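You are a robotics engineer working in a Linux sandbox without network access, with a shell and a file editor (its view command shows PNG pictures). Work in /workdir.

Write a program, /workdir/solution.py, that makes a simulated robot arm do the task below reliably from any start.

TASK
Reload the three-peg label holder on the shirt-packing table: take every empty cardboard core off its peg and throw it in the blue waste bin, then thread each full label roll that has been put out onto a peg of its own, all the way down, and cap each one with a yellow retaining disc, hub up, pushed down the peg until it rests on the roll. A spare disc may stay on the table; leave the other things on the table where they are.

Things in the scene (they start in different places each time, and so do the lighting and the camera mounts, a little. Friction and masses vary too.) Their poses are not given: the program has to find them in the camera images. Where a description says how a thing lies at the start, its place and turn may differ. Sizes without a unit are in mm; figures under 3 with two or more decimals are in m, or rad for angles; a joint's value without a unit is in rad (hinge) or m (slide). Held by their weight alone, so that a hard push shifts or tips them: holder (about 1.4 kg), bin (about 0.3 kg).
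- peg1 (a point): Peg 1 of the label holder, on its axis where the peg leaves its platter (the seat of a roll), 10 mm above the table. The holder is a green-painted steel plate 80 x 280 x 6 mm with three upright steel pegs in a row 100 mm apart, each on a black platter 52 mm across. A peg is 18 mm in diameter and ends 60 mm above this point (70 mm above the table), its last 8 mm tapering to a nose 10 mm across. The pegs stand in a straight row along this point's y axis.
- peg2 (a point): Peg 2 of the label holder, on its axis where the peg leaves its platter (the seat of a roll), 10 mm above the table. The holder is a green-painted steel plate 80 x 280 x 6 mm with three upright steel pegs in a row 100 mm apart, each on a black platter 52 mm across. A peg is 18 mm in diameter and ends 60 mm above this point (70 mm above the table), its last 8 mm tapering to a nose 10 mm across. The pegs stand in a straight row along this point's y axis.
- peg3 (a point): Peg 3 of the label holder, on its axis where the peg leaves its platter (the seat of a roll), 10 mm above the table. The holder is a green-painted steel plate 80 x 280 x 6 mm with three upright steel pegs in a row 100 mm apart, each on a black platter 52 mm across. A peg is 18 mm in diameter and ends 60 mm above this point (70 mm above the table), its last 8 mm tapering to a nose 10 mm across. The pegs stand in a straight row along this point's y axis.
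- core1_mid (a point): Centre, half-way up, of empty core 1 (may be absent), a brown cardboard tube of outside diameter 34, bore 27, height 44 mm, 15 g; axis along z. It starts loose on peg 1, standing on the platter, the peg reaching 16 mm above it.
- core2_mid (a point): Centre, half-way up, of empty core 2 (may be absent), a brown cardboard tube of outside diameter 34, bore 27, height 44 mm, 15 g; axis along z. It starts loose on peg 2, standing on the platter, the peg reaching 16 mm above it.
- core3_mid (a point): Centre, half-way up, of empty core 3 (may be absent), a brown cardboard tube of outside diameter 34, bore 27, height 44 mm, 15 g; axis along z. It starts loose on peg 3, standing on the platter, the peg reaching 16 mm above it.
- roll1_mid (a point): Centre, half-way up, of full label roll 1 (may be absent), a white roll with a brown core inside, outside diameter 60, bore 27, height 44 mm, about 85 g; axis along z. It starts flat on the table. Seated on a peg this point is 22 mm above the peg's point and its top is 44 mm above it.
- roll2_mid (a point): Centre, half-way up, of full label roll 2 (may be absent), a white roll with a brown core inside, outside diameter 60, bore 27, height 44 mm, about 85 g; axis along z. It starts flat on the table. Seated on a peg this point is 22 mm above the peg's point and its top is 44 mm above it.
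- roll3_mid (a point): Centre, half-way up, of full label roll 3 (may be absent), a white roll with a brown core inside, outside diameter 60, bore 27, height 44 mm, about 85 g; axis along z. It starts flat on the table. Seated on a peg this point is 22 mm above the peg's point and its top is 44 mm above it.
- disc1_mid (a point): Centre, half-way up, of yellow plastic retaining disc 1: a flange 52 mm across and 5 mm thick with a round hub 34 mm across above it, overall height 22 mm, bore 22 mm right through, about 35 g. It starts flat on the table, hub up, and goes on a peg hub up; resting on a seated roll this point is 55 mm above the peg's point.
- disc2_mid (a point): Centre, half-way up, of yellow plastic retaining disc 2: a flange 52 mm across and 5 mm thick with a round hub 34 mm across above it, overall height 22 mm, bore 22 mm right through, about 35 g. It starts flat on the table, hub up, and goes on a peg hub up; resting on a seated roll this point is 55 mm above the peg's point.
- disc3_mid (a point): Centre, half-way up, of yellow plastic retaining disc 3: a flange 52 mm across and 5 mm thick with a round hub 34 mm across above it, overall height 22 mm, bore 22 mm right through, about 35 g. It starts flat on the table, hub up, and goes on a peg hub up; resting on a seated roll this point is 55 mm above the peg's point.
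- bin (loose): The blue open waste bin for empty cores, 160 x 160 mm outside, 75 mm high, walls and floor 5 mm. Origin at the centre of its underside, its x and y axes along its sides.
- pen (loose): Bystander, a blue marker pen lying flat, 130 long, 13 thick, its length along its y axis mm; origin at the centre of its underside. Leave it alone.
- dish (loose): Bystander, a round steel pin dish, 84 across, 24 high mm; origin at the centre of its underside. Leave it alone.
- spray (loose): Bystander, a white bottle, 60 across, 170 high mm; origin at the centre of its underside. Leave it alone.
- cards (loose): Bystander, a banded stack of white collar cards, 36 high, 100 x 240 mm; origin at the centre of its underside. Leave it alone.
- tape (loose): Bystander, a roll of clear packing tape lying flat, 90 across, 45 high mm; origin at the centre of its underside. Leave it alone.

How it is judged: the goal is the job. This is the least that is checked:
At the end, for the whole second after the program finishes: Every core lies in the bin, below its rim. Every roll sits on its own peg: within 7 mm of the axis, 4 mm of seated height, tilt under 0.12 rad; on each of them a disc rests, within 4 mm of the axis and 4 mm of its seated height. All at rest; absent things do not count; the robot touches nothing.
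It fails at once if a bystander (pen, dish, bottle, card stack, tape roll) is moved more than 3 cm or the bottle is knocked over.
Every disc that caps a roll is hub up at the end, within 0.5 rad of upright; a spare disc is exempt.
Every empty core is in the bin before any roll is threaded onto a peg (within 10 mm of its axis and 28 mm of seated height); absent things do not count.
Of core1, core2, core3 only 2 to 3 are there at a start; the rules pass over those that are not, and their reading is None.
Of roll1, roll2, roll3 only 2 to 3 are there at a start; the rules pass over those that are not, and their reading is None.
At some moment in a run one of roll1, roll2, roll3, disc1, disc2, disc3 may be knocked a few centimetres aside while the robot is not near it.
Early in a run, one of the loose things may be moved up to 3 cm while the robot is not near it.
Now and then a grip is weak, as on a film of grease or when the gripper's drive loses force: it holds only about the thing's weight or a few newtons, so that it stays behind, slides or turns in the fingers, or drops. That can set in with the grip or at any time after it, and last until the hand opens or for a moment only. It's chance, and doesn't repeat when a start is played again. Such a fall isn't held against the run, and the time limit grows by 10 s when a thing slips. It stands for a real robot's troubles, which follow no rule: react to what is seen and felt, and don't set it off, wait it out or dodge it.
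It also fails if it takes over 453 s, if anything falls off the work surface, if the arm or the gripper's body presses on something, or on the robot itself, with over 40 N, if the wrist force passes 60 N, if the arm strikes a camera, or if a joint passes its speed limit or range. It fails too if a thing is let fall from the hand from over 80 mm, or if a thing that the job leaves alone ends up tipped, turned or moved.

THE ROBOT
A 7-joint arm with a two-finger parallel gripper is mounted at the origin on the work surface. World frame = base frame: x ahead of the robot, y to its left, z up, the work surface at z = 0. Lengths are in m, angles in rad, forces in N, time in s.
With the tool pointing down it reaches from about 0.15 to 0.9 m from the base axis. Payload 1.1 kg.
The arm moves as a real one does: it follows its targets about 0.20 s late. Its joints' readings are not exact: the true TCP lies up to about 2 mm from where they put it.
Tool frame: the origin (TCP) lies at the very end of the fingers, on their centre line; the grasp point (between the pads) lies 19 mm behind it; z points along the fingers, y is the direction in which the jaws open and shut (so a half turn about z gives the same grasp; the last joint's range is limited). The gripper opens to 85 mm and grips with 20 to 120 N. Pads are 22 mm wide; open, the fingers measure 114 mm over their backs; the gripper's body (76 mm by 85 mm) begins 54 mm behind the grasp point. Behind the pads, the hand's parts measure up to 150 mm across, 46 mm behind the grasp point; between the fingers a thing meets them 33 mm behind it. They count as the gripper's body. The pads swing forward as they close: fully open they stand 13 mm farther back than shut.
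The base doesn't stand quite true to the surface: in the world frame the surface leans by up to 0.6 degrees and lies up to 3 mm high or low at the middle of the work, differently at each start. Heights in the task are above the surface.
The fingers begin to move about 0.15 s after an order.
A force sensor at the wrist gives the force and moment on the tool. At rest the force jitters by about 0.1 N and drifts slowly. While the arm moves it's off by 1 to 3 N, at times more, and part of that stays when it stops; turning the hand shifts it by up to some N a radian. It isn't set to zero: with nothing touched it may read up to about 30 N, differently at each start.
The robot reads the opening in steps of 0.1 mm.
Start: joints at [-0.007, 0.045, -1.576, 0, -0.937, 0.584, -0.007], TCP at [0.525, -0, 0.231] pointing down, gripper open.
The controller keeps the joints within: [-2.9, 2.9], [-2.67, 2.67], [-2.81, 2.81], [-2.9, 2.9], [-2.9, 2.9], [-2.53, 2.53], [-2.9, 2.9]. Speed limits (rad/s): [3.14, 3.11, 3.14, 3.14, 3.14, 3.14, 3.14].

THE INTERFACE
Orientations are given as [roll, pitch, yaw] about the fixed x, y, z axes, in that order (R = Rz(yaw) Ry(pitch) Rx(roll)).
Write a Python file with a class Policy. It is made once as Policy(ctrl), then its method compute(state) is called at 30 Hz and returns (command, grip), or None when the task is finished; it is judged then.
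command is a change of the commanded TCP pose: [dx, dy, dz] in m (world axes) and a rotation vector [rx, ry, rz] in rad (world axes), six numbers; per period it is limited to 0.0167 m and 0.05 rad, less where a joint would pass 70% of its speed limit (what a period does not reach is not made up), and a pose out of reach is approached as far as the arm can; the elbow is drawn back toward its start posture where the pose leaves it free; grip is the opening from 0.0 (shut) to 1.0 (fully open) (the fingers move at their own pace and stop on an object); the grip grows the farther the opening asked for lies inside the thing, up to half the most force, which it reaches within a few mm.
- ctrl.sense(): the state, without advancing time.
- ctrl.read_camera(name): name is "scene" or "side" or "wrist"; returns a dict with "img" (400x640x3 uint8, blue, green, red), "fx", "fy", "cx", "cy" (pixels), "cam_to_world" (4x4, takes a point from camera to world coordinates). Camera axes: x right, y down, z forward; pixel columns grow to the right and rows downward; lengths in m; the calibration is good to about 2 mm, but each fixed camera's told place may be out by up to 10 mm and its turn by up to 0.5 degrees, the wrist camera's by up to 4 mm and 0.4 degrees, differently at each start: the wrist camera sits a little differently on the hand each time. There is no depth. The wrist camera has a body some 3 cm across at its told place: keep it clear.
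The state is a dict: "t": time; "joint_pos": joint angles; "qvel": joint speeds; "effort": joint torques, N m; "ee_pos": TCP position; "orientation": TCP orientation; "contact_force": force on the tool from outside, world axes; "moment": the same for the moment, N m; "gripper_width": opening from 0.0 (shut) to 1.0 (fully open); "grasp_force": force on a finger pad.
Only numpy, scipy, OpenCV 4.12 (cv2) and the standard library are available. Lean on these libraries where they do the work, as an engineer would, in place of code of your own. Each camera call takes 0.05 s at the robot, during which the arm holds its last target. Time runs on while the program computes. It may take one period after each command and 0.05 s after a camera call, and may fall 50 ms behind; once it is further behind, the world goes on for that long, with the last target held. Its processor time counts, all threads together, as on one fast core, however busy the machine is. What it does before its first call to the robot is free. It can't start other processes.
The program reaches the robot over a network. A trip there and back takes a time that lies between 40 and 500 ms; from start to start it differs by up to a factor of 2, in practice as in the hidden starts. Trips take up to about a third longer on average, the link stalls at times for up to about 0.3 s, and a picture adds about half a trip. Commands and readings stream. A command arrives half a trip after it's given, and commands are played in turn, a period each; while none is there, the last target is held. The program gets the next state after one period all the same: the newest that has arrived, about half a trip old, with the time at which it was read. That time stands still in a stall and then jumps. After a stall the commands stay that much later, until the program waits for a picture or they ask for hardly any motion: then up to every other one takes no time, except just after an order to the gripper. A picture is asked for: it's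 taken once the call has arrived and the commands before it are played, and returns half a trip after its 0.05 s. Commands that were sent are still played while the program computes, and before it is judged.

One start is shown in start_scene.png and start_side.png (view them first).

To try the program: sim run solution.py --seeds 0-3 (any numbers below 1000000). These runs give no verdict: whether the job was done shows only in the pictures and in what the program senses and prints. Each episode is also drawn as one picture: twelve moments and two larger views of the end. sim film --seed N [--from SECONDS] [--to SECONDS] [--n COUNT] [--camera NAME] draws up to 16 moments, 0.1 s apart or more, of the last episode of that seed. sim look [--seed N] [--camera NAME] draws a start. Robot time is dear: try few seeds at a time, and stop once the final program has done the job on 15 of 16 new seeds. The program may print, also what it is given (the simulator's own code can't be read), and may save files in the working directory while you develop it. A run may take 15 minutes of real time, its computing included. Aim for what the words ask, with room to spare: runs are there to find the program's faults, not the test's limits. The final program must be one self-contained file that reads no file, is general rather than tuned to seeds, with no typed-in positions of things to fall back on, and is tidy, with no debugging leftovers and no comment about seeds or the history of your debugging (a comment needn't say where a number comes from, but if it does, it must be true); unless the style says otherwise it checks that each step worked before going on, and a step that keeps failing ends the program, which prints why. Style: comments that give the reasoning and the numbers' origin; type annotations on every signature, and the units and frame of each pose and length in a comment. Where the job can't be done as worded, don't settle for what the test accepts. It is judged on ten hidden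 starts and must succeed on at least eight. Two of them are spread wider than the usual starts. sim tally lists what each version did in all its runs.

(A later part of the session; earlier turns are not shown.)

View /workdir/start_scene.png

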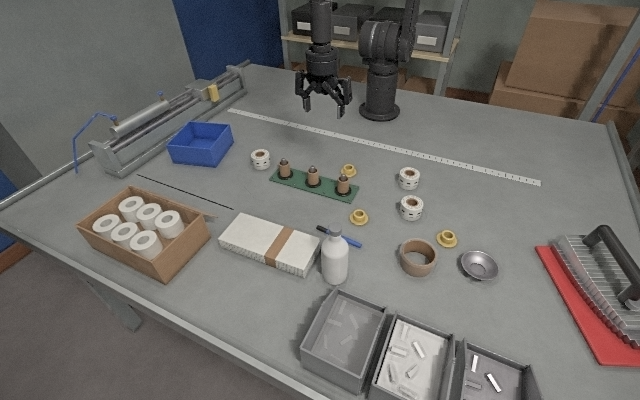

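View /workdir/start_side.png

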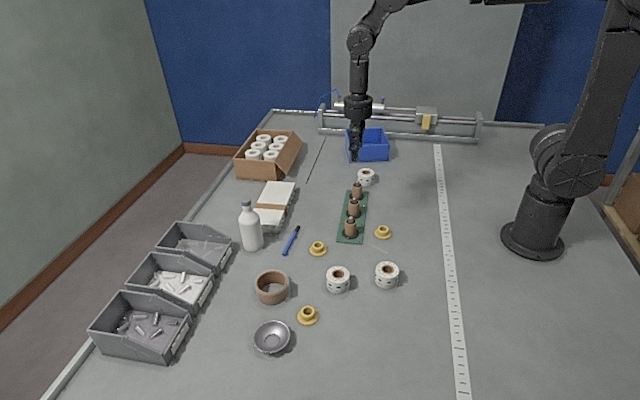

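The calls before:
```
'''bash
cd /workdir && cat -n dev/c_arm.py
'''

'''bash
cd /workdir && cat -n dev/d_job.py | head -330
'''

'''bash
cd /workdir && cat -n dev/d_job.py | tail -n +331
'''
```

```text
     1	# ---------------------------------------------------------------- the arm
     2	PERIOD = 1 / 30
     3	ARM_LAG = 0.25    # s; the arm's 0.2 s and a little
     4	FAST = 0.40       # m/s; the controller allows 0.5
     5	TURN_RATE = 1.35  # rad/s; the controller allows 1.5
     6	SQUEEZE = 0.007   # m that the order lies inside a thing's stated width; gives about 57 N
     7	NIP = 0.0022      # m, likewise, for a light grip; across their facets things are 1.8 mm narrower
     8	FIRM = 15.0       # N on a pad; a sound grip is never under 20
     9	
    10	
    11	class Setback(Exception):
    12	    """A step did not work; the job looks again and retries."""
    13	
    14	
    15	class Slip(Setback):
    16	    """The grip did not hold."""
    17	
    18	
    19	class Failure(Exception):
    20	    """The job cannot go on."""
    21	
    22	
    23	class Arm:
    24	    """Smooth moves, the jaws and the cameras. Poses are the tool's, in the table frame."""
    25	
    26	    def __init__(self, ctrl: Any, state: dict) -> None:
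    27	        self.ctrl, self.state = ctrl, state
    28	        self.sent = self.reported()     # world frame: the sum of all commands so far
    29	        self.opening = FULL_OPENING     # m, as last ordered
    30	        self.holding = False
    31	        self.trips: deque[float] = deque(maxlen=9)  # s; the latest network round trips
    32	        self.rig = Rig(np.linalg.inv(self.sent) @ np.array(self.shoot("wrist")["cam_to_world"]))
    33	
    34	    def reported(self) -> Array:
    35	        """The tool's pose in the world frame, as the robot last reported it."""
    36	        turn = Rotation.from_euler("xyz", self.state["orientation"]).as_rotvec()
    37	        return pose(self.state["ee_pos"], turn)
    38	
    39	    @property
    40	    def tool(self) -> Array:
    41	        """Where the tool was last reported (table frame)."""
    42	        return np.linalg.inv(self.rig.table) @ self.reported()
    43	
    44	    @property
    45	    def target(self) -> Array:
    46	        """Where the tool has been told to be (table frame)."""
    47	        return np.linalg.inv(self.rig.table) @ self.sent
    48	
    49	    @property
    50	    def width(self) -> float:
    51	        """The measured opening (m)."""
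    52	        return float(self.state["gripper_width"]) * FULL_OPENING
    53	
    54	    @property
    55	    def force(self) -> Array:
    56	        """The wrist sensor's reading (N, world axes); only its changes mean anything."""
    57	        return np.array(self.state["contact_force"])
    58	
    59	    def shoot(self, camera: str) -> dict:
    60	        """Take a picture. The wait, a trip and a half plus 0.05 s, also times the network."""
    61	        asked = self.ctrl.sense()["t"]
    62	        shot = self.ctrl.read_camera(camera)
    63	        self.state = self.ctrl.sense()
    64	        self.trips.append(max(self.state["t"] - asked - 0.05, 0.06) / 1.3)
    65	        PIC(camera, shot, self.state)
    66	        return shot
    67	
    68	    def look(self) -> Steps:
    69	        """Let the arm catch up and return a wrist view, which carries its own pose."""
    70	        yield from self.wait(0.45)
    71	        return View(self.shoot("wrist"), self.rig, self.width)
    72	
    73	    def send(self, command: Array) -> Steps:
    74	        """One period's command (m and rad, world axes), with a watch on what is carried."""
    75	        yield command, self.opening / FULL_OPENING
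    76	        if self.holding and self.width < self.opening + 0.001:  # nothing stops the jaws any more
    77	            self.holding = False
    78	            raise Slip("it slipped out of the fingers")
    79	
    80	    def wait(self, seconds: float) -> Steps:
    81	        """Hold still."""
    82	        for _ in range(round(seconds / PERIOD)):
    83	            yield from self.send(np.zeros(6))
    84	
    85	    def catch_up(self) -> Steps:
    86	        """Wait until the readings are from after the last command took effect."""
    87	        due = self.state["t"] + float(np.median(self.trips)) + ARM_LAG
    88	        while self.state["t"] < due:
    89	            yield from self.wait(PERIOD)
    90	
    91	    def settle(self) -> Steps:
    92	        """Wait until the arm is at rest (joints under 0.01 rad/s), or for 1.5 s more at most."""
    93	        yield from self.catch_up()
    94	        for _ in range(45):
    95	            if np.abs(self.state["qvel"]).max() < 0.01:
    96	                return
    97	            yield from self.wait(PERIOD)
    98	
    99	    def trim(self) -> Steps:
   100	        """Come to rest in free air and take that pose as the commanded one."""
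   101	        yield from self.settle()
   102	        DBG("trim", ((self.reported() - self.sent)[:3, 3] * 1e3).round(2))
   103	        self.sent = self.reported()
   104	
   105	    def arrive(self) -> Steps:
   106	        """Wait until the arm is at its target, and make up what the controller has clipped.
   107	
   108	        Errors under 2.5 mm are left alone: they are stiction, which the next move shakes out.
   109	        """
   110	        goal = self.target
   111	        for _ in range(3):
   112	            for _ in range(45):
   113	                off = np.abs(self.reported() - self.sent)
   114	                if off[:3, 3].max() < 0.0025 and off[:3, :3].max() < 0.01:
   115	                    return
   116	                yield from self.wait(PERIOD)
   117	            yield from self.trim()
   118	            yield from self.glide(goal)
   119	        raise Setback("the arm can't get there")
   120	
   121	    def glide(self, goal: Array, speed: float = FAST,
   122	              stop: Optional[Callable[[], bool]] = None) -> Steps:
   123	        """Go straight to goal (table frame) at up to speed (m/s); True if stop() cut it short."""
   124	        start, end = self.sent, self.rig.table @ goal
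   125	        shift = end[:3, 3] - start[:3, 3]
   126	        # The heading turns the way that keeps the last joint in range, even past half a turn.
   127	        spin = wrist_angle(end) - wrist_angle(start)
   128	        turn = bearing(end) - bearing(start) - spin
   129	        unturned = pose((0, 0, 0), -turn * UP) @ end
   130	        lean = Rotation.from_matrix(unturned[:3, :3] @ start[:3, :3].T).as_rotvec()
   131	        # A smoothstep peaks at 1.5 times its mean speed and at 6 d / T^2, held here to 1.2 m/s^2;
   132	        # the last joint stays under the 2.2 rad/s at which the controller would clip;
   133	        # leaning moves the whole arm and that joint too, so it counts double.
   134	        distance, leaning = np.linalg.norm(shift), 2 * np.linalg.norm(lean)
   135	        angle = np.hypot(turn, leaning)
   136	        duration = max(1.5 * distance / speed, np.sqrt(6 * distance / 1.2), np.sqrt(6 * angle / 5.0),
   137	                       1.5 * angle / TURN_RATE, 1.5 * (abs(spin) + leaning) / 1.7, PERIOD)
   138	        u = np.linspace(0, 1, int(np.ceil(duration / PERIOD)) + 1)[1:]
   139	        for s in u * u * (3 - 2 * u):
   140	            now = pose((0, 0, 0), s * turn * UP) @ pose((0, 0, 0), s * lean) @ start
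   141	            now[:3, 3] = start[:3, 3] + s * shift
   142	            step = Rotation.from_matrix(now[:3, :3] @ self.sent[:3, :3].T).as_rotvec()
   143	            command, self.sent = np.r_[now[:3, 3] - self.sent[:3, 3], step], now
   144	            yield from self.send(command)
   145	            if stop is not None and stop():
   146	                return True
   147	        return False
   148	
   149	    def release(self, opening: float) -> Steps:
   150	        """Open the jaws to this width (m) and wait for them."""
   151	        self.holding, self.opening = False, min(opening, FULL_OPENING)
   152	        yield from self.catch_up()
   153	        for _ in range(30):
   154	            if self.width > self.opening - 0.002:
   155	                return
   156	            yield from self.wait(PERIOD)
   157	
   158	    def close(self, waist: float) -> Steps:
   159	        """Close on a thing of this width (m) and check by feel that it is held.
   160	
   161	        The pads swing forward as they squeeze, which would press the thing on the table with up
   162	        to 40 N. So it is only nipped at first, and squeezed once it is lifted 5 mm.
   163	        """
   164	        for opening in np.linspace(self.opening, waist - NIP, 8):
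   165	            self.opening = float(opening)
   166	            yield from self.wait(PERIOD)
   167	        yield from self.wait(0.45)
   168	        yield from self.glide(pose(0.005 * UP) @ self.target)
   169	        yield from self.wait(0.2)
   170	        self.opening = waist - SQUEEZE
   171	        yield from self.wait(0.1)
   172	        yield from self.catch_up()
   173	        DBG("grip", round(self.width * 1e3, 1), round(self.state["grasp_force"], 1))
   174	        if not waist - SQUEEZE + 0.0015 < self.width < waist + 0.003:
   175	            raise Setback(f"the jaws closed to {self.width * 1e3:.0f} mm, not {waist * 1e3:.0f}")
   176	        if self.state["grasp_force"] < FIRM:
   177	            raise Slip("the grip is weak")
   178	        self.holding = True
   179	
   180
```

```text
     1	# ---------------------------------------------------------------- the job
     2	CLEAR_Z = 0.098   # m; clears all but the bottle, with 22 mm to spare over a capped peg
     3	HIGH_Z = 0.195    # m; clears the bottle too
     4	HOVER_Z = 0.118   # m; TCP height for a close look
     5	CARRY = 0.30      # m/s with a load, so that one that slips out is not flung far
     6	# Survey poses: TCP x, y, z (m, table frame) and yaw. Their pictures overlap and cover the arm's
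     7	# reach to 0.6 m either side; looking from opposite headings also exposes the camera's offset.
     8	SURVEY = [(0.55, -0.44, 0.38, -np.pi / 2), (0.55, -0.17, 0.38, -np.pi / 2),
     9	          (0.55, 0.11, 0.38, -np.pi / 2), (0.55, 0.49, 0.38, np.pi / 2),
    10	          (0.55, 0.21, 0.38, np.pi / 2)]
    11	# More of them, square to those, for something that has fallen and shows only from one side.
    12	SEARCH = [(0.68, 0.25, 0.32, 0.0), (0.68, -0.25, 0.32, 0.0),
    13	          (0.32, -0.25, 0.32, 0.0), (0.32, 0.25, 0.32, 0.0)]
    14	PLAY = 0.014      # m that the jaws open beyond a thing's width to go around it
    15	LEAN = (-1.0, 0.75)  # rad; pitches at which the hand's body and its camera still clear the table
    16	UPRIGHT = 0.35    # rad; a thing turned less than this in the fingers can still be threaded
    17	BLOCKED = 12.0    # N; well above the 3 N the sensor is off by in motion
    18	TOUCH = 4.0       # N; well above a roll's weight and what the sensor keeps after a move
    19	TRIES = 10        # steps in a row without progress that end the job; a setback takes two
    20	SEARCHES = 2      # surveys in a row that may be spent on a missing thing
    21	
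    22	
    23	def lean_in_hand(in_hand: Array) -> float:
    24	    """How far (rad) a held thing's axis (tool frame) leans toward the camera from upright."""
    25	    return float(np.arctan2(in_hand[0, 2], -in_hand[2, 2]))
    26	
    27	
    28	def righting(thing: Thing, in_hand: Array) -> tuple[float, float]:
    29	    """The pitch (rad) at which to set a held thing down, and how far (rad) that falls short.
    30	
    31	    The hand can't lean far enough to right an upside-down disc at once, so the first pass lays
    32	    it on its side.
    33	    """
    34	    lean = lean_in_hand(in_hand)
    35	    aim = np.sign(lean) * DISC_LEANING if thing.tilt > 2.6 else 0.0
    36	    pitch = float(np.clip(aim - lean, *LEAN))
    37	    return pitch, float(abs(lean + pitch - aim))
    38	
    39	
    40	def carrying(in_hand: Array, centre: Array, yaw: float, pitch: float) -> Array:
    41	    """The tool pose that puts a held thing's centre at a point (m); both in the table frame."""
    42	    tool = tool_pose((0, 0, 0), yaw, pitch)
    43	    return pose(centre - apply(tool, in_hand[:3, 3])) @ tool
    44	
    45	
    46	class Job:
    47	    """What is known of the table, and the steps of the task. All in the table frame."""
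    48	
    49	    def __init__(self, ctrl: Any, state: dict) -> None:
    50	        self.arm = Arm(ctrl, state)
    51	        self.holder = np.eye(4)
    52	        self.bin = np.eye(4)
    53	        self.calibrated = False
    54	        self.threading = False              # set once every core is known to be in the bin
    55	        self.pegs = ["bare"] * 3            # each a key of PEG_SOLIDS
    56	        self.loose: list[Thing] = []        # what lies on the table
    57	        self.bystanders: list[Obstacle] = []
    58	        self.total = {CORE: 2, ROLL: 2, DISC: 3}  # the fewest there can be; raised as more are seen
    59	        self.binned = 0                     # cores in the bin
    60	        self.bin_fill = np.zeros((0, 3))    # m; points of the bin's floor that cores cover
    61	        self.load: Optional[Thing] = None   # the thing last reached for, where it then lay
    62	        self.in_hand = np.eye(4)            # its pose in the tool frame while it is held
    63	        self.mishap = np.zeros(3)           # m; where the hand was at the last setback
    64	        self.attempts = 0                   # steps since the last progress
    65	        self.searches = 0                   # surveys for a missing thing since then
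    66	
    67	    def say(self, text: str) -> None:
    68	        """Print a line of the run's log."""
    69	        print(f"{self.arm.state['t']:6.1f} s  {text}")
    70	
    71	    def peg(self, index: int) -> Array:
    72	        """A peg's foot (m, table frame)."""
    73	        return apply(self.holder, (0.0, PEG_Y[index], 0.0))
    74	
    75	    def count(self, kind: Kind) -> int:
    76	        """How many things of a kind are accounted for."""
    77	        states = {CORE: ("core",), ROLL: ("roll", "capped"), DISC: ("capped",)}[kind]
    78	        return (sum(state in states for state in self.pegs) + (self.binned if kind is CORE else 0)
    79	                + sum(thing.kind is kind for thing in self.loose))
    80	
    81	    # ------------------------------------------------------------ planning
    82	    def solids(self) -> list[Array]:
    83	        """Convex bounds (m, table frame) of the loose things, the pegs and the bin."""
    84	        return ([apply(thing.pose, thing.kind.solid) for thing in self.loose]
    85	                + [self.peg(i) + PEG_SOLIDS[state] for i, state in enumerate(self.pegs)]
    86	                + [apply(self.bin, BIN.solid)])
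    87	
    88	    def rooms(self, tools: Sequence[Array], points: Array, spare: Optional[Array] = None) -> Array:
    89	        """Clearance (m) of points (tool frame) at each tool pose, ignoring what is at spare (m)."""
    90	        obstacles = [*self.bystanders, Obstacle(apply(self.holder, PLATE), SEAT)]
    91	        obstacles += [Obstacle(solid, solid[:, 2].max()) for solid in self.solids()
    92	                      if spare is None or gap(solid.mean(0), spare) > 0.015]
    93	        return clearance(np.array([apply(tool, points) for tool in tools]), obstacles)
    94	
    95	    def best_pose(self, point: Array, opening: float, yaw: float) -> tuple[Array, float]:
    96	        """The upright tool pose with its TCP at point (m) that leaves most room, and that room (m).
    97	
    98	        Room beyond 12 mm is worth nothing more; among equals the heading nearest to yaw wins.
    99	        """
   100	        turns = np.arange(-31, 32) * 0.1
   101	        tools = [tool_pose(point, yaw + turn) for turn in turns]
   102	        room = self.rooms(tools, hand_points(opening), point)
   103	        best = np.argmax(np.minimum(room, 0.012) - 0.002 * np.abs(turns) + [reachable(t) for t in tools])
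   104	        if room[best] < 0.011: DBG("yaw", round(yaw + turns[best], 2), "room", round(room[best] * 1e3, 1))
   105	        return tools[best], float(room[best])
   106	
   107	    def plan_grasp(self, thing: Thing) -> tuple[Array, float, float]:
   108	        """The tool pose (table frame) to grasp a thing, its width (m) there, and the room (m) left."""
   109	        kind = thing.kind
   110	        if thing.tilt < 0.12:
   111	            tool, room = self.best_pose(thing.pos + kind.grip_z * UP, kind.waist + PLAY,
   112	                                        yaw_of(self.holder))
   113	            return tool, kind.waist, room
   114	        # The jaws go across a tipped thing's axis, and the hand leans the way the thing does, so
   115	        # that leaning back stands it up. A tipped disc is taken by its flange.
   116	        waist, middle, depth = kind.waist, thing.pos, 0.012 if kind is ROLL else 0.007
   117	        if thing.tilt < 0.6:
   118	            middle, depth = apply(thing.pose, kind.grip_z * UP), 0.0
   119	        elif kind is DISC:
   120	            waist, middle = FLANGE_WAIST, apply(thing.pose, FLANGE_Z * UP)
   121	        heading = np.arctan2(thing.pose[1, 2], thing.pose[0, 2])
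   122	        # Which way it leans hardly matters for a thing that is upside down.
   123	        turns = np.arange(12) * np.pi / 6 if thing.tilt > 2.9 else (0.0, np.pi)
   124	        tools, costs = [], []
   125	        for turn in turns:
   126	            for pitch in [0.0] if kind is CORE else np.linspace(*LEAN, 8):
   127	                tool = pose(middle) @ tool_pose((0, 0, 0), heading + turn, pitch) @ pose(depth * UP)
   128	                in_hand = np.linalg.inv(tool) @ thing.pose
   129	                short = abs(lean_in_hand(in_hand)) if thing.tilt < 0.6 else righting(thing, in_hand)[1]
   130	                tools.append(tool)
   131	                # Costs are in m of room given up; a shortfall over 0.8 rad would topple back.
   132	                costs.append(0.02 * short + 0.004 * abs(pitch) + 0.05 * (short > 0.8) + (not reachable(tool)))
   133	        room = self.rooms(tools, hand_points(waist + PLAY), thing.pos)
   134	        best = np.argmax(np.minimum(room, 0.020) - costs)
   135	        DBG("odd grasp", round(yaw_of(tools[best]), 2), round(pitch_of(tools[best]), 2), "room", round(room[best] * 1e3, 1))
   136	        return tools[best], waist, float(room[best])
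   137	
   138	    def hang(self, tool: Array) -> float:
   139	        """How far (m) the load reaches below the TCP at a tool pose (table frame)."""
   140	        if not self.arm.holding:
   141	            return 0.0
   142	        return max(float(tool[2, 3] - apply(tool @ self.in_hand, self.load.kind.solid)[:, 2].min()), 0.0)
   143	
   144	    def travel(self, goal: Array) -> Steps:
   145	        """Go up, across and down to goal (table frame), over the bottle if it is in the way."""
   146	        arm, start = self.arm, self.arm.target
   147	        hang = max(self.hang(start), self.hang(goal))
   148	        ends = np.array([(*p[:2, 3], max(p[2, 3], CLEAR_Z + hang), bearing(p) - wrist_angle(p), pitch_of(p))
   149	                         for p in (start, goal)])
   150	        hand = np.r_[hand_points(arm.opening + PLAY), circle(0.030, hang, 8)]
   151	        sweep = np.array([apply(tool_pose(way[:3], *way[3:]), hand) for way in np.linspace(*ends, 30)])
   152	        room = clearance(sweep, [other for other in self.bystanders if other.top > CLEAR_Z])
   153	        if room.min() < min(0.020, room[0] - 0.002, room[-1] - 0.002):
   154	            ends[:, 2] = np.maximum(ends[:, 2], HIGH_Z + hang)
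   155	        for waypoint in (raised(start, ends[0, 2]), raised(goal, ends[1, 2]), goal):
   156	            if not np.allclose(waypoint, arm.target, atol=1e-5):
   157	                yield from arm.glide(waypoint, CARRY if arm.holding else FAST)
   158	
   159	    # ------------------------------------------------------------ looking
   160	    def look_from(self, poses: Sequence[Sequence[float]]) -> Steps:
   161	        """Wrist views from TCP x, y, z (m, table frame) and yaw, all of them above the bottle."""
   162	        arm, views = self.arm, []
   163	        if arm.target[2, 3] < HIGH_Z - 0.005:
   164	            yield from arm.glide(raised(arm.target, HIGH_Z))
   165	        arm.opening = FULL_OPENING  # the fingers hide least when wide apart
   166	        for *position, yaw in poses:
   167	            yield from arm.glide(tool_pose(position, yaw))
   168	            views.append((yield from arm.look()))
   169	        return views
   170	
   171	    def look_at_holder(self, rough: Array, earlier: Sequence[View]) -> Steps:
   172	        """Find the holder exactly, from near its rough pose, and read the pegs.
   173	
   174	        The first time, it also serves to calibrate the camera, along with the earlier views.
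   175	        """
   176	        turns = (0.0,) if self.calibrated else (np.pi / 2, 0.0)
   177	        views = yield from self.look_from([(*rough[:2, 3], HIGH_Z, yaw_of(rough) + t) for t in turns])
   178	        if not self.calibrated:  # the start pose sags half a millimetre from its target
   179	            yield from self.arm.trim()
   180	        holder = (refit_holder(views[-1], rough, 0.012) if self.calibrated
   181	                  else calibrate([*earlier, *views], rough))
   182	        if holder is None:
   183	            raise Setback("the holder's screws are not where its plate puts them")
   184	        self.holder, self.calibrated = holder, True
   185	        self.pegs = [self.read_peg(views[-1], i) for i in range(3)]
   186	
   187	    def survey(self) -> Steps:
   188	        """Look over the whole table and rebuild what is known of it."""
   189	        arm = self.arm
   190	        views = yield from self.look_from(SURVEY[:1])  # to one side, where the arm hides little
   191	        fixed = [View(arm.shoot(name), arm.rig, None) for name in ("scene", "side")]
   192	        views += yield from self.look_from(SURVEY[1:])
   193	        if not self.calibrated:
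   194	            arm.rig.hue_border = hue_border(views)
   195	            DBG("hue", arm.rig.hue_border)
   196	        plate = find_rectangle(views, "green", PLATE_TOP, (2 * PLATE_HALF[0], 2 * PLATE_HALF[1]), 0.3)
   197	        if plate is None:
   198	            raise Setback("the holder is not to be seen")
   199	        yield from self.look_at_holder(plate, views)
   200	        # Seen aslant, the bin's walls make its patch some 20 mm wider than it is.
   201	        guess = find_rectangle(views, "blue", BIN_TOP / 2, (0.18, 0.18), 0.3)
   202	        found = None if guess is None else fit_bin(views, guess)
   203	        if found is None:
   204	            raise Setback("the bin is not to be seen")
   205	        self.bin = found
   206	        self.find_loose(views)
   207	        for kind in (CORE, ROLL, DISC):
   208	            self.total[kind] = max(self.total[kind], self.count(kind))
   209	            if self.count(kind) < self.total[kind] and not (kind is CORE and self.threading):
   210	                yield from self.search(kind, views)
   211	        self.threading = self.threading or self.binned == self.total[CORE]
   212	        # Early on the bottle may still be moved by up to 3 cm.
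   213	        self.bystanders = find_bystanders(views, fixed, [*self.solids(), apply(self.holder, PLATE)],
   214	                                          0.0 if self.threading else 0.025)
   215	        self.say(f"pegs: {', '.join(self.pegs)}; on the table: "
   216	                 + (", ".join(thing.kind.name for thing in self.loose) or "nothing"))
   217	        DBG([(t.kind.name, (t.pos * 1e3).round().tolist(), round(t.misfit, 2)) for t in self.loose])
   218	
   219	    def find_loose(self, views: Sequence[View]) -> None:
   220	        """List the rolls and discs that stand on the table, each from the view it fits best.
   221	
   222	        True ones fit to about 0.2 px. Anything on the holder or in the bin is not loose.
   223	        """
   224	        seen = [thing for view in views for kind in (ROLL, DISC)
   225	                for thing in find_upright(view, kind, 0.0, close=False)
   226	                if thing.misfit < 0.3 or thing.misfit < 0.7 and (kind is DISC or is_white(view, thing))]
   227	        self.loose = []
   228	        for thing in sorted(seen, key=lambda t: t.misfit):
   229	            on_holder, in_bin = (np.abs(apply(np.linalg.inv(frame), thing.pos)[:2])
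   230	                                 for frame in (self.holder, self.bin))
   231	            if ((on_holder > np.add(PLATE_HALF, 0.015)).any() and in_bin.max() > BIN_HALF
   232	                    and all(gap(thing.pos, other.pos) > 0.04 for other in self.loose)):
   233	                self.loose.append(thing)
   234	
   235	    def unexplained(self, view: View, kind: Kind) -> list[tuple[Array, Array]]:
   236	        """Outline and middle (m, table frame) of the likely patches that nothing known explains."""
   237	        known = [apply(t.pose, t.kind.solid) for t in self.loose if t.kind.colour == kind.colour]
   238	        known += [self.peg(i) + PEG_SOLIDS[state] for i, state in enumerate(self.pegs)
   239	                  if kind is not DISC or state == "capped"]
   240	        known = [view.project(solid) for solid in (*known, apply(self.bin, BIN.solid))]
   241	        return [(outline, middle) for outline, middle in view.patches(kind, 0.025, 0.8)
   242	                if all(np.mean(hull_distance(outline, solid) < 3) < 0.8 for solid in known)]
   243	
   244	    def search(self, kind: Kind, views: Sequence[View]) -> Steps:
   245	        """Find a thing that is unaccounted for, starting near the last setback."""
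   246	        if kind is CORE and self.load is not None and (yield from self.look_in_bin()):
   247	            return
   248	        tried: list[Array] = []
   249	        for wider in (False, True):
   250	            if wider:
   251	                views = yield from self.look_from(SEARCH)
   252	            places = [middle for view in views for _, middle in self.unexplained(view, kind)
   253	                      if 0.2 < np.hypot(*middle[:2]) < 0.8]  # within reach
   254	            for place in sorted(places, key=lambda p: gap(p, self.mishap)):
   255	                if len(tried) < 2 + wider and all(gap(place, other) > 0.05 for other in tried):
   256	                    tried.append(place)
   257	                    thing = yield from self.inspect(kind, place)
   258	                    if thing is not None:
   259	                        self.loose.append(thing)
   260	                        return
   261	
   262	    def inspect(self, kind: Kind, place: Array) -> Steps:
   263	        """See from three sides how a thing near place (m) lies; returns it, or None if not there."""
   264	        yaw = float(np.arctan2(place[1], place[0]))
   265	        around = apply(flat_pose(place[0], place[1], yaw),
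   266	                       [(0.0, 0.13, HIGH_Z), (0.07, 0.0, HIGH_Z), (0.0, -0.13, HIGH_Z)])
   267	        sights, middles = [], []
   268	        for view in (yield from self.look_from([(*point, yaw) for point in around])):
   269	            near = [patch for patch in self.unexplained(view, kind) if gap(patch[1], place) < 0.07]
   270	            if near:
   271	                outline, middle = max(near, key=lambda patch: cv2.contourArea(np.float32(patch[0])))
   272	                sights.append((view, outline))
   273	                middles.append(middle)
   274	        if len(sights) < 2:
   275	            DBG("inspect: too few sights", place)
   276	            return None
   277	        thing = fit_any_way_up(sights, kind, np.mean(middles, axis=0))
   278	        if thing.misfit > 1.5 or not 0.0 < thing.pos[2] < 0.11:
   279	            return None
   280	        self.say(f"found a {kind.name} tilted by {np.degrees(thing.tilt):.0f} degrees")
   281	        return thing
   282	
   283	    def read_peg(self, view: View, index: int) -> str:
   284	        """What a close view shows on a peg."""
   285	        foot = self.peg(index)
   286	        if not self.threading:
   287	            # Where a core would show, leaving out the peg and its brass collar, over 0.9 is brown
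   288	            # with a core and up to 0.2 without, even if a fallen one lies just behind.
   289	            wall = view.project(foot + np.concatenate([circle(0.015, z)
   290	                                                       for z in np.linspace(0.012, ROLL_TOP, 8)]))
   291	            for part in (cylinder(0.014, SEAT, 0.012), cylinder(0.010, SEAT, PEG_TOP)):
   292	                wall = wall[hull_distance(wall, view.project(foot + part)) > 0]
   293	            DBG("peg", index, "brown", round(float(view.sample(view.mask("brown"), wall).mean()), 2))
   294	            return "core" if view.sample(view.mask("brown"), wall).mean() > 0.55 else "bare"
   295	        # Seated means within the play of the bore, and at the right height as near as can be seen.
   296	        for state, kind, base, play in (("capped", DISC, ROLL_TOP, 0.004), ("roll", ROLL, SEAT, 0.007)):
   297	            for thing in find_upright(view, kind, base, close=True):
   298	                ray = thing.pos - view.camera[:3, 3]
   299	                high = thing.pos[2] - base - kind.half
   300	                seated = thing.pos - ray * high / ray[2]
   301	                if gap(seated, foot) < 0.03:
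   302	                    DBG("peg", index, kind.name, ((seated - foot) * 1e3).round(1), "high", round(high * 1e3, 1), round(thing.misfit, 2))
   303	                if gap(seated, foot) < play and abs(high) < 0.008 and thing.misfit < 1.2:
   304	                    return state
   305	        return "bare"
   306	
   307	    def look_at_peg(self, index: int) -> Steps:
   308	        """From a hover over a peg, refresh the holder's pose and what is on that peg."""
   309	        view = yield from self.arm.look()
   310	        holder = refit_holder(view, self.holder, 0.007)
   311	        if holder is not None:
   312	            self.holder = holder
   313	        elif not self.threading:  # with no rolls on it, plenty of its screws are in view
   314	            raise Setback("the holder is not where it was")
   315	        self.pegs[index] = self.read_peg(view, index)
   316	
   317	    def look_at_bin(self) -> Steps:
   318	        """Hover with the whole bin in view and refresh its pose; returns the view."""
   319	        yaw = (yaw_of(self.bin) + np.pi / 4) % (np.pi / 2) - np.pi / 4
   320	        yield from self.travel(tool_pose(apply(flat_pose(*self.bin[:2, 3], yaw), (-0.01, 0.0, 0.17)), yaw))
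   321	        view = yield from self.arm.look()
   322	        found = fit_bin([view], flat_pose(*self.bin[:2, 3], yaw))
   323	        if found is None:
   324	            raise Setback("the bin is not where it was")
   325	        self.bin = found
   326	        return view
   327	
   328	    def look_in_bin(self) -> Steps:
   329	        """See where the cores lie in the bin; True, and one more is counted, if there is a new one."""
   330	        view = yield from self.look_at_bin()
```

```text
   331	        step = 0.003
   332	        across = np.arange(-BIN_HALF + BIN_WALL, BIN_HALF - BIN_WALL, step)
   333	        floor = box(across, across, (BIN_WALL + CORE.half,))
   334	        fill = floor[view.sample(view.mask("brown"), view.project(apply(self.bin, floor))) > 0]
   335	        DBG("bin fill", len(fill) * 9, len(self.bin_fill) * 9)
   336	        # A core covers about 1000 mm^2; a fifth of that allows for one half hidden by another.
   337	        if (len(fill) - len(self.bin_fill)) * step ** 2 < 200e-6:
   338	            return False
   339	        self.bin_fill, self.binned = fill, self.binned + 1
   340	        self.progress(f"{self.binned} of {self.total[CORE]} cores in the bin")
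   341	        return True
   342	
   343	    def look_at_thing(self, thing: Thing) -> Steps:
   344	        """Hover over a thing and refresh its pose, and its neighbours', which may have been knocked."""
   345	        yield from self.travel(raised(self.plan_grasp(thing)[0], HOVER_Z))
   346	        view = yield from self.arm.look()
   347	        seen = [fit for kind in (ROLL, DISC) for fit in find_upright(view, kind, 0.0, close=True)
   348	                if all(gap(fit.pos, self.peg(i)) > 0.035 for i in range(3))]
   349	        # Nearest pairs first, so that a knocked thing is not mistaken for one that stayed put.
   350	        pairs = sorted(((gap(old.pos, fit.pos), old, fit) for old in self.loose for fit in seen
   351	                        if old.kind is fit.kind and old.flat), key=lambda pair: pair[0])
   352	        paired: list[Thing] = []
   353	        for moved, old, fit in pairs:
   354	            usable = old is thing or (fit.flat and fit.misfit < 1.0)
   355	            if usable and moved < 0.10 and old not in paired and fit not in paired:
   356	                # Its size and the table frame tell its height about equally well, so split them.
   357	                z = fit.kind.half + np.clip((fit.pos[2] - fit.kind.half) / 2, -0.002, 0.002)
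   358	                old.pose = pose(view.on_plane(view.project(fit.pos), z)) if fit.flat else fit.pose
   359	                old.misfit = fit.misfit
   360	                paired += [old, fit]
   361	                if old is thing: DBG("pick", thing.kind.name, round(moved * 1e3, 1), round(fit.misfit, 2), "dz", round((fit.pos[2] - fit.kind.half) * 1e3, 1))
   362	        if thing not in paired:
   363	            raise Setback(f"the {thing.kind.name} is not where it was")
   364	        if not thing.flat or thing.misfit > 1.0:
   365	            self.loose.remove(thing)
   366	            found = yield from self.inspect(thing.kind, view.on_plane(view.project(thing.pos), 0.025))
   367	            if found is None:
   368	                raise Setback(f"can't make out how the {thing.kind.name} lies")
   369	            thing.pose = found.pose
   370	            self.loose.append(thing)
   371	
   372	    # ------------------------------------------------------------ handling
   373	    def descend(self, goal: Array, speed: float) -> Steps:
   374	        """Go down to goal (table frame) at up to speed (m/s); if blocked, back off and say so."""
   375	        arm = self.arm
   376	        start, rest = arm.target, arm.force
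   377	
   378	        def blocked() -> bool:
   379	            return bool(np.linalg.norm(arm.force - rest) > BLOCKED)
   380	
   381	        stopped = yield from arm.glide(goal, speed, blocked)
   382	        if not stopped:
   383	            yield from arm.catch_up()
   384	        if stopped or blocked():
   385	            yield from arm.glide(start)
   386	            raise Setback("something is in the way")
   387	
   388	    def press(self, goal: Array, above: float) -> Steps:
   389	        """Feel the way down from above (m) over goal (table frame) until the load bears on something.
   390	
   391	        The readings come late and the arm is stiff, some 10 N/mm, so it goes in steps and waits
   392	        for each. It gives up 4 mm below goal: a weak grip lets the load slide, so nothing is felt.
   393	        """
   394	        arm = self.arm
   395	        rest = arm.force
   396	        for height in np.arange(above - 0.0015, -0.0046, -0.0015):
   397	            yield from arm.glide(pose(height * UP) @ goal, 0.02)
   398	            yield from arm.catch_up()
   399	            if (arm.force - rest)[2] > TOUCH:
   400	                DBG("press", round(height * 1e3, 1), (arm.force - rest).round(1))
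   401	                return
   402	
   403	    def grip(self, thing: Thing, grasp: Array, waist: float) -> Steps:
   404	        """Go to the grasp pose (table frame) from above and close on a thing that is waist (m) wide."""
   405	        arm = self.arm
   406	        arm.opening = waist + PLAY
   407	        hover = raised(grasp, max(HOVER_Z, grasp[2, 3] + 0.06))
   408	        yield from self.travel(hover)
   409	        yield from arm.arrive()
   410	        self.load, self.in_hand = thing, np.linalg.inv(grasp) @ thing.pose
   411	        yield from self.descend(grasp, 0.15)
   412	        yield from arm.close(waist)
   413	
   414	    def pick(self, thing: Thing) -> Steps:
   415	        """Take a thing from the table."""
   416	        yield from self.grip(thing, *self.plan_grasp(thing)[:2])
   417	        self.loose.remove(thing)
   418	
   419	    def let_go(self) -> Steps:
   420	        """Open the jaws just enough, and rise to a hover."""
   421	        arm = self.arm
   422	        yield from arm.release(arm.width + PLAY)
   423	        yield from arm.glide(raised(arm.target, max(arm.target[2, 3], HOVER_Z)))
   424	
   425	    def put_down(self, doubt: float) -> Steps:
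   426	        """Stand the load on a free part of the table, as upright as the hand can lean.
   427	
   428	        doubt (m) is how much lower it may hang than is thought.
   429	        """
   430	        arm, kind = self.arm, self.load.kind
   431	        pitch, _ = righting(self.load, self.in_hand)
   432	        tools = []
   433	        for spot in box(np.arange(0.32, 0.63, 0.05), np.arange(-0.30, 0.46, 0.05), (0.0,)):
   434	            # Leaning sideways takes only the forearm's roll; leaning in line would fold the arm.
   435	            for turn in (1.2, -1.2) if abs(pitch) > UPRIGHT else (0.0,):
   436	                tool = carrying(self.in_hand, spot, np.arctan2(spot[1], spot[0]) + turn, pitch)
   437	                tools.append(raised(tool, self.hang(tool)))
   438	        room = self.rooms(tools, np.r_[hand_points(arm.opening + 2 * PLAY), apply(self.in_hand, kind.solid)])
   439	        far = np.array([gap(tool[:3, 3], arm.target[:3, 3]) for tool in tools])
   440	        goal = tools[np.argmax(np.minimum(room, 0.05) - 0.03 * far + [reachable(t) for t in tools])]
   441	        DBG("put down", goal[:3, 3].round(3), round(yaw_of(goal), 2), round(pitch, 2))
   442	        yield from self.travel(raised(goal, CLEAR_Z + goal[2, 3]))
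   443	        yield from arm.arrive()
   444	        yield from self.descend(pose(doubt * UP) @ goal, 0.10)
   445	        yield from self.press(goal, doubt)
   446	        yield from self.let_go()
   447	        self.loose.append(Thing(kind, pose((*apply(goal, self.in_hand[:3, 3])[:2], kind.half))))
   448	        self.say(f"set the {kind.name} down to take it afresh")
   449	
   450	    def drop_in_bin(self) -> Steps:
   451	        """Let the held core go over the emptiest part of the bin."""
   452	        arm = self.arm
   453	        yield from self.look_at_bin()
   454	        yield from arm.arrive()
   455	        spots = np.array([(x, 0.0, 0.0) for x in (0.042, -0.042, 0.0)])  # bin frame; jaws along y
   456	        crowd = [np.sum(np.linalg.norm((self.bin_fill - spot)[:, :2], axis=1) < 0.020) for spot in spots]
   457	        release = tool_pose(apply(self.bin, spots[np.argmin(crowd)]), yaw_of(self.bin))
   458	        # 28 mm over the floor: well inside the walls, yet clear even if the core has slid down.
   459	        release = raised(release, BIN_WALL + self.hang(release) + 0.028)
   460	        yield from arm.glide(raised(release, CLEAR_Z + self.hang(release)), CARRY)
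   461	        yield from self.descend(release, 0.15)
   462	        yield from self.let_go()
   463	        if not (yield from self.look_in_bin()):
   464	            raise Setback("the core is not to be seen in the bin")
   465	
   466	    def clear_peg(self, index: int) -> Steps:
   467	        """Take the core off a peg to the bin. Closing the jaws centres it, so they aim at the peg."""
   468	        self.arm.opening = CORE.waist + PLAY
   469	        core = Thing(CORE, pose(self.peg(index) + (SEAT + CORE.half) * UP))
   470	        yield from self.travel(raised(self.plan_grasp(core)[0], HOVER_Z))
   471	        yield from self.look_at_peg(index)
   472	        if self.pegs[index] != "core":
   473	            raise Setback(f"there is no core on peg {index + 1} after all")
   474	        core.pose = pose(self.peg(index) + (SEAT + CORE.half) * UP)
   475	        yield from self.grip(core, *self.plan_grasp(core)[:2])
   476	        yield from self.drop_in_bin()
   477	        self.pegs[index] = "bare"
   478	
   479	    def clear_stray(self, core: Thing) -> Steps:
   480	        """Take a fallen core to the bin."""
   481	        yield from self.pick(core)
   482	        yield from self.drop_in_bin()
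   483	
   484	    def thread(self, thing: Thing, index: int) -> Steps:
   485	        """Put a roll on a bare peg, or a disc on the roll there."""
   486	        arm, kind = self.arm, thing.kind
   487	        base, result = (SEAT, "roll") if kind is ROLL else (ROLL_TOP, "capped")
   488	        if thing.flat:
   489	            arm.opening = kind.waist + PLAY
   490	            yield from self.look_at_thing(thing)
   491	            if not thing.flat:
   492	                return  # choose again: another may be easier, and this one may then be spare
   493	        yield from self.pick(thing)
   494	        if thing.tilt > UPRIGHT:
   495	            yield from self.put_down(0.008)
   496	            return
   497	
   498	        seat = (base + kind.half) * UP
   499	        tool, _ = self.best_pose(self.peg(index) + seat + kind.grip_z * UP, kind.waist + PLAY,
   500	                                 yaw_of(self.holder))
   501	        yield from self.travel(raised(tool, CLEAR_Z + self.hang(tool)))
   502	        view = yield from arm.look()
   503	        # The same picture shows how the thing sits in the fingers and where the peg is.
   504	        scenery = view.clear.copy()
   505	        for other in self.loose:
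   506	            if other.kind is DISC and kind is DISC:  # yellow behind yellow would spoil the outline
   507	                view.hide(apply(other.pose, DISC.solid))
   508	        in_hand = fit_in_hand(view, kind, self.in_hand)
   509	        if in_hand is not None:
   510	            self.in_hand = in_hand
   511	        lean = lean_in_hand(self.in_hand)
   512	        if in_hand is None or abs(lean) > UPRIGHT:
   513	            raise Setback(f"the {kind.name} has turned in the fingers")
   514	        view.clear = scenery
   515	        view.hide(apply(view.tool @ in_hand, kind.solid))
   516	        holder = refit_holder(view, self.holder, 0.007)
   517	        self.holder = self.holder if holder is None else holder  # the load may hide too much of it
   518	
   519	        # A lean under 0.1 rad is within both the measuring error and the play of the bore.
   520	        seated = carrying(in_hand, self.peg(index) + seat, yaw_of(tool), -lean * (abs(lean) > 0.1))
   521	        to_tip = PEG_TOP - base
   522	        yield from arm.arrive()
   523	        yield from arm.glide(pose((to_tip + 0.015) * UP) @ seated)
   524	        yield from self.descend(pose((to_tip + 0.003) * UP) @ seated, 0.06)
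   525	        # Only 3 mm onto the nose at first: a miss then gives a push of some 30 N, not a crash.
   526	        yield from self.descend(pose((to_tip - 0.003) * UP) @ seated, 0.02)
   527	        yield from self.descend(pose(0.002 * UP) @ seated, 0.06)
   528	        yield from self.press(seated, 0.002)
   529	        yield from self.let_go()
   530	        yield from self.look_at_peg(index)
   531	        if self.pegs[index] != result:
   532	            raise Setback(f"the {kind.name} does not sit right on peg {index + 1}")
   533	        self.progress(f"{kind.name} on peg {index + 1}")
   534	
   535	    # ------------------------------------------------------------ the whole task
   536	    def progress(self, text: str) -> None:
   537	        """Note a step that is done and checked."""
   538	        self.attempts = self.searches = 0
   539	        self.say(text)
   540	
   541	    def awkward(self, thing: Thing) -> int:
   542	        """0 for a thing that is easy to take, 1 if it is hemmed in, 2 if it must be stood up first."""
   543	        return 2 if thing.tilt > UPRIGHT else int(self.plan_grasp(thing)[2] < 0.003)
   544	
   545	    def crowded(self, index: int, thing: Thing) -> bool:
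   546	        """Whether something other than this thing has fallen where a roll goes on that peg."""
   547	        return any(hull_distance(self.peg(index)[None, :2], apply(t.pose, t.kind.solid)[:, :2])[0] < 0.036
   548	                   for t in self.loose if t is not thing)
   549	
   550	    def next_step(self) -> Optional[Steps]:
   551	        """The next thing to do, given what is known; None when nothing is left."""
   552	        if not self.threading:
   553	            strays = [thing for thing in self.loose if thing.kind is CORE]
   554	            if strays:
   555	                return self.clear_stray(strays[0])
   556	            if "core" in self.pegs:
   557	                return self.clear_peg(self.pegs.index("core"))
   558	            if self.binned < self.total[CORE]:
   559	                return self.look_again(CORE)
   560	            return self.survey()  # confirms that no core is left, and sees what has been moved
   561	        for kind, state in ((ROLL, "bare"), (DISC, "roll")):
   562	            choices = [(self.awkward(thing), thing) for thing in self.loose if thing.kind is kind]
   563	            pairs = [(self.crowded(i, thing), rank, gap(thing.pos, self.peg(i)), thing, i)
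   564	                     for rank, thing in choices for i in range(3) if self.pegs[i] == state]
   565	            if pairs:
   566	                return self.thread(*min(pairs, key=lambda pair: pair[:3])[3:])
   567	        if "roll" in self.pegs:
   568	            return self.look_again(DISC)
   569	        if "bare" in self.pegs and self.count(ROLL) < self.total[ROLL]:
   570	            return self.look_again(ROLL)
   571	        return None
   572	
   573	    def look_again(self, kind: Kind) -> Steps:
   574	        """Survey once more for a thing that is needed and was not found."""
   575	        self.searches += 1
   576	        if self.searches > SEARCHES:
   577	            raise Failure(f"a {kind.name} is nowhere to be seen")
   578	        yield from self.survey()
   579	
   580	    def recover(self, reason: Setback) -> Steps:
   581	        """Get the hand empty and free, then look again as widely as is needed."""
   582	        arm, thing = self.arm, self.load
   583	        self.mishap = arm.tool[:3, 3]
   584	        yield from self.put_down(0.020) if arm.holding else self.let_go()
   585	        if isinstance(reason, Slip) and gap(self.mishap, thing.pos) < 0.015:
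   586	            # It stayed behind or fell straight back. What stood on a peg or flat on the table
   587	            # gets a close look before each grasp anyway; anything else is inspected now.
   588	            if thing.kind is CORE and any(gap(thing.pos, self.peg(i)) < 0.01 for i in range(3)):
   589	                return
   590	            self.loose = [other for other in self.loose if other is not thing]
   591	            if thing.kind is CORE or not thing.flat:
   592	                thing = yield from self.inspect(thing.kind, thing.pos)
   593	            if thing is not None:
   594	                self.loose.append(thing)
   595	                return
   596	        yield from self.survey()
   597	
   598	    def run(self) -> Steps:
   599	        """Do the task. It is done when nothing is left to do after a last look at the holder."""
   600	        step, trouble, checked = self.survey(), "things are missing", False
   601	        while True:
   602	            self.attempts += 1
   603	            if self.attempts > TRIES:
   604	                if self.arm.holding:
   605	                    yield from self.put_down(0.020)
   606	                raise Failure(f"no progress in {TRIES} attempts; last: {trouble}")
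   607	            try:
   608	                yield from step
   609	                step = self.next_step()
   610	                if step is None and checked:
   611	                    break
   612	                checked = step is None
   613	                step = step or self.look_at_holder(self.holder, [])
   614	            except Setback as reason:
   615	                self.say(f"setback: {reason}")
   616	                step, trouble, checked = self.recover(reason), str(reason), False
   617	        self.say(f"done; pegs: {', '.join(self.pegs)}; {self.binned} cores in the bin")
   618	
   619	
   620	class Policy:
   621	    """Plays the job one control period at a time."""
   622	
   623	    def __init__(self, ctrl: Any) -> None:
   624	        self.job = Job(ctrl, ctrl.sense())
   625	        self.steps = self.job.run()
   626	
   627	    def compute(self, state: dict) -> Optional[tuple[Array, float]]:
   628	        """The next (command, grip), or None when the job is done or given up."""
   629	        self.job.arm.state = state
   630	        try:
   631	            return next(self.steps, None)
   632	        except (Failure, Setback) as reason:
   633	            self.job.say(f"giving up: {reason}")
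   634	            return None
```

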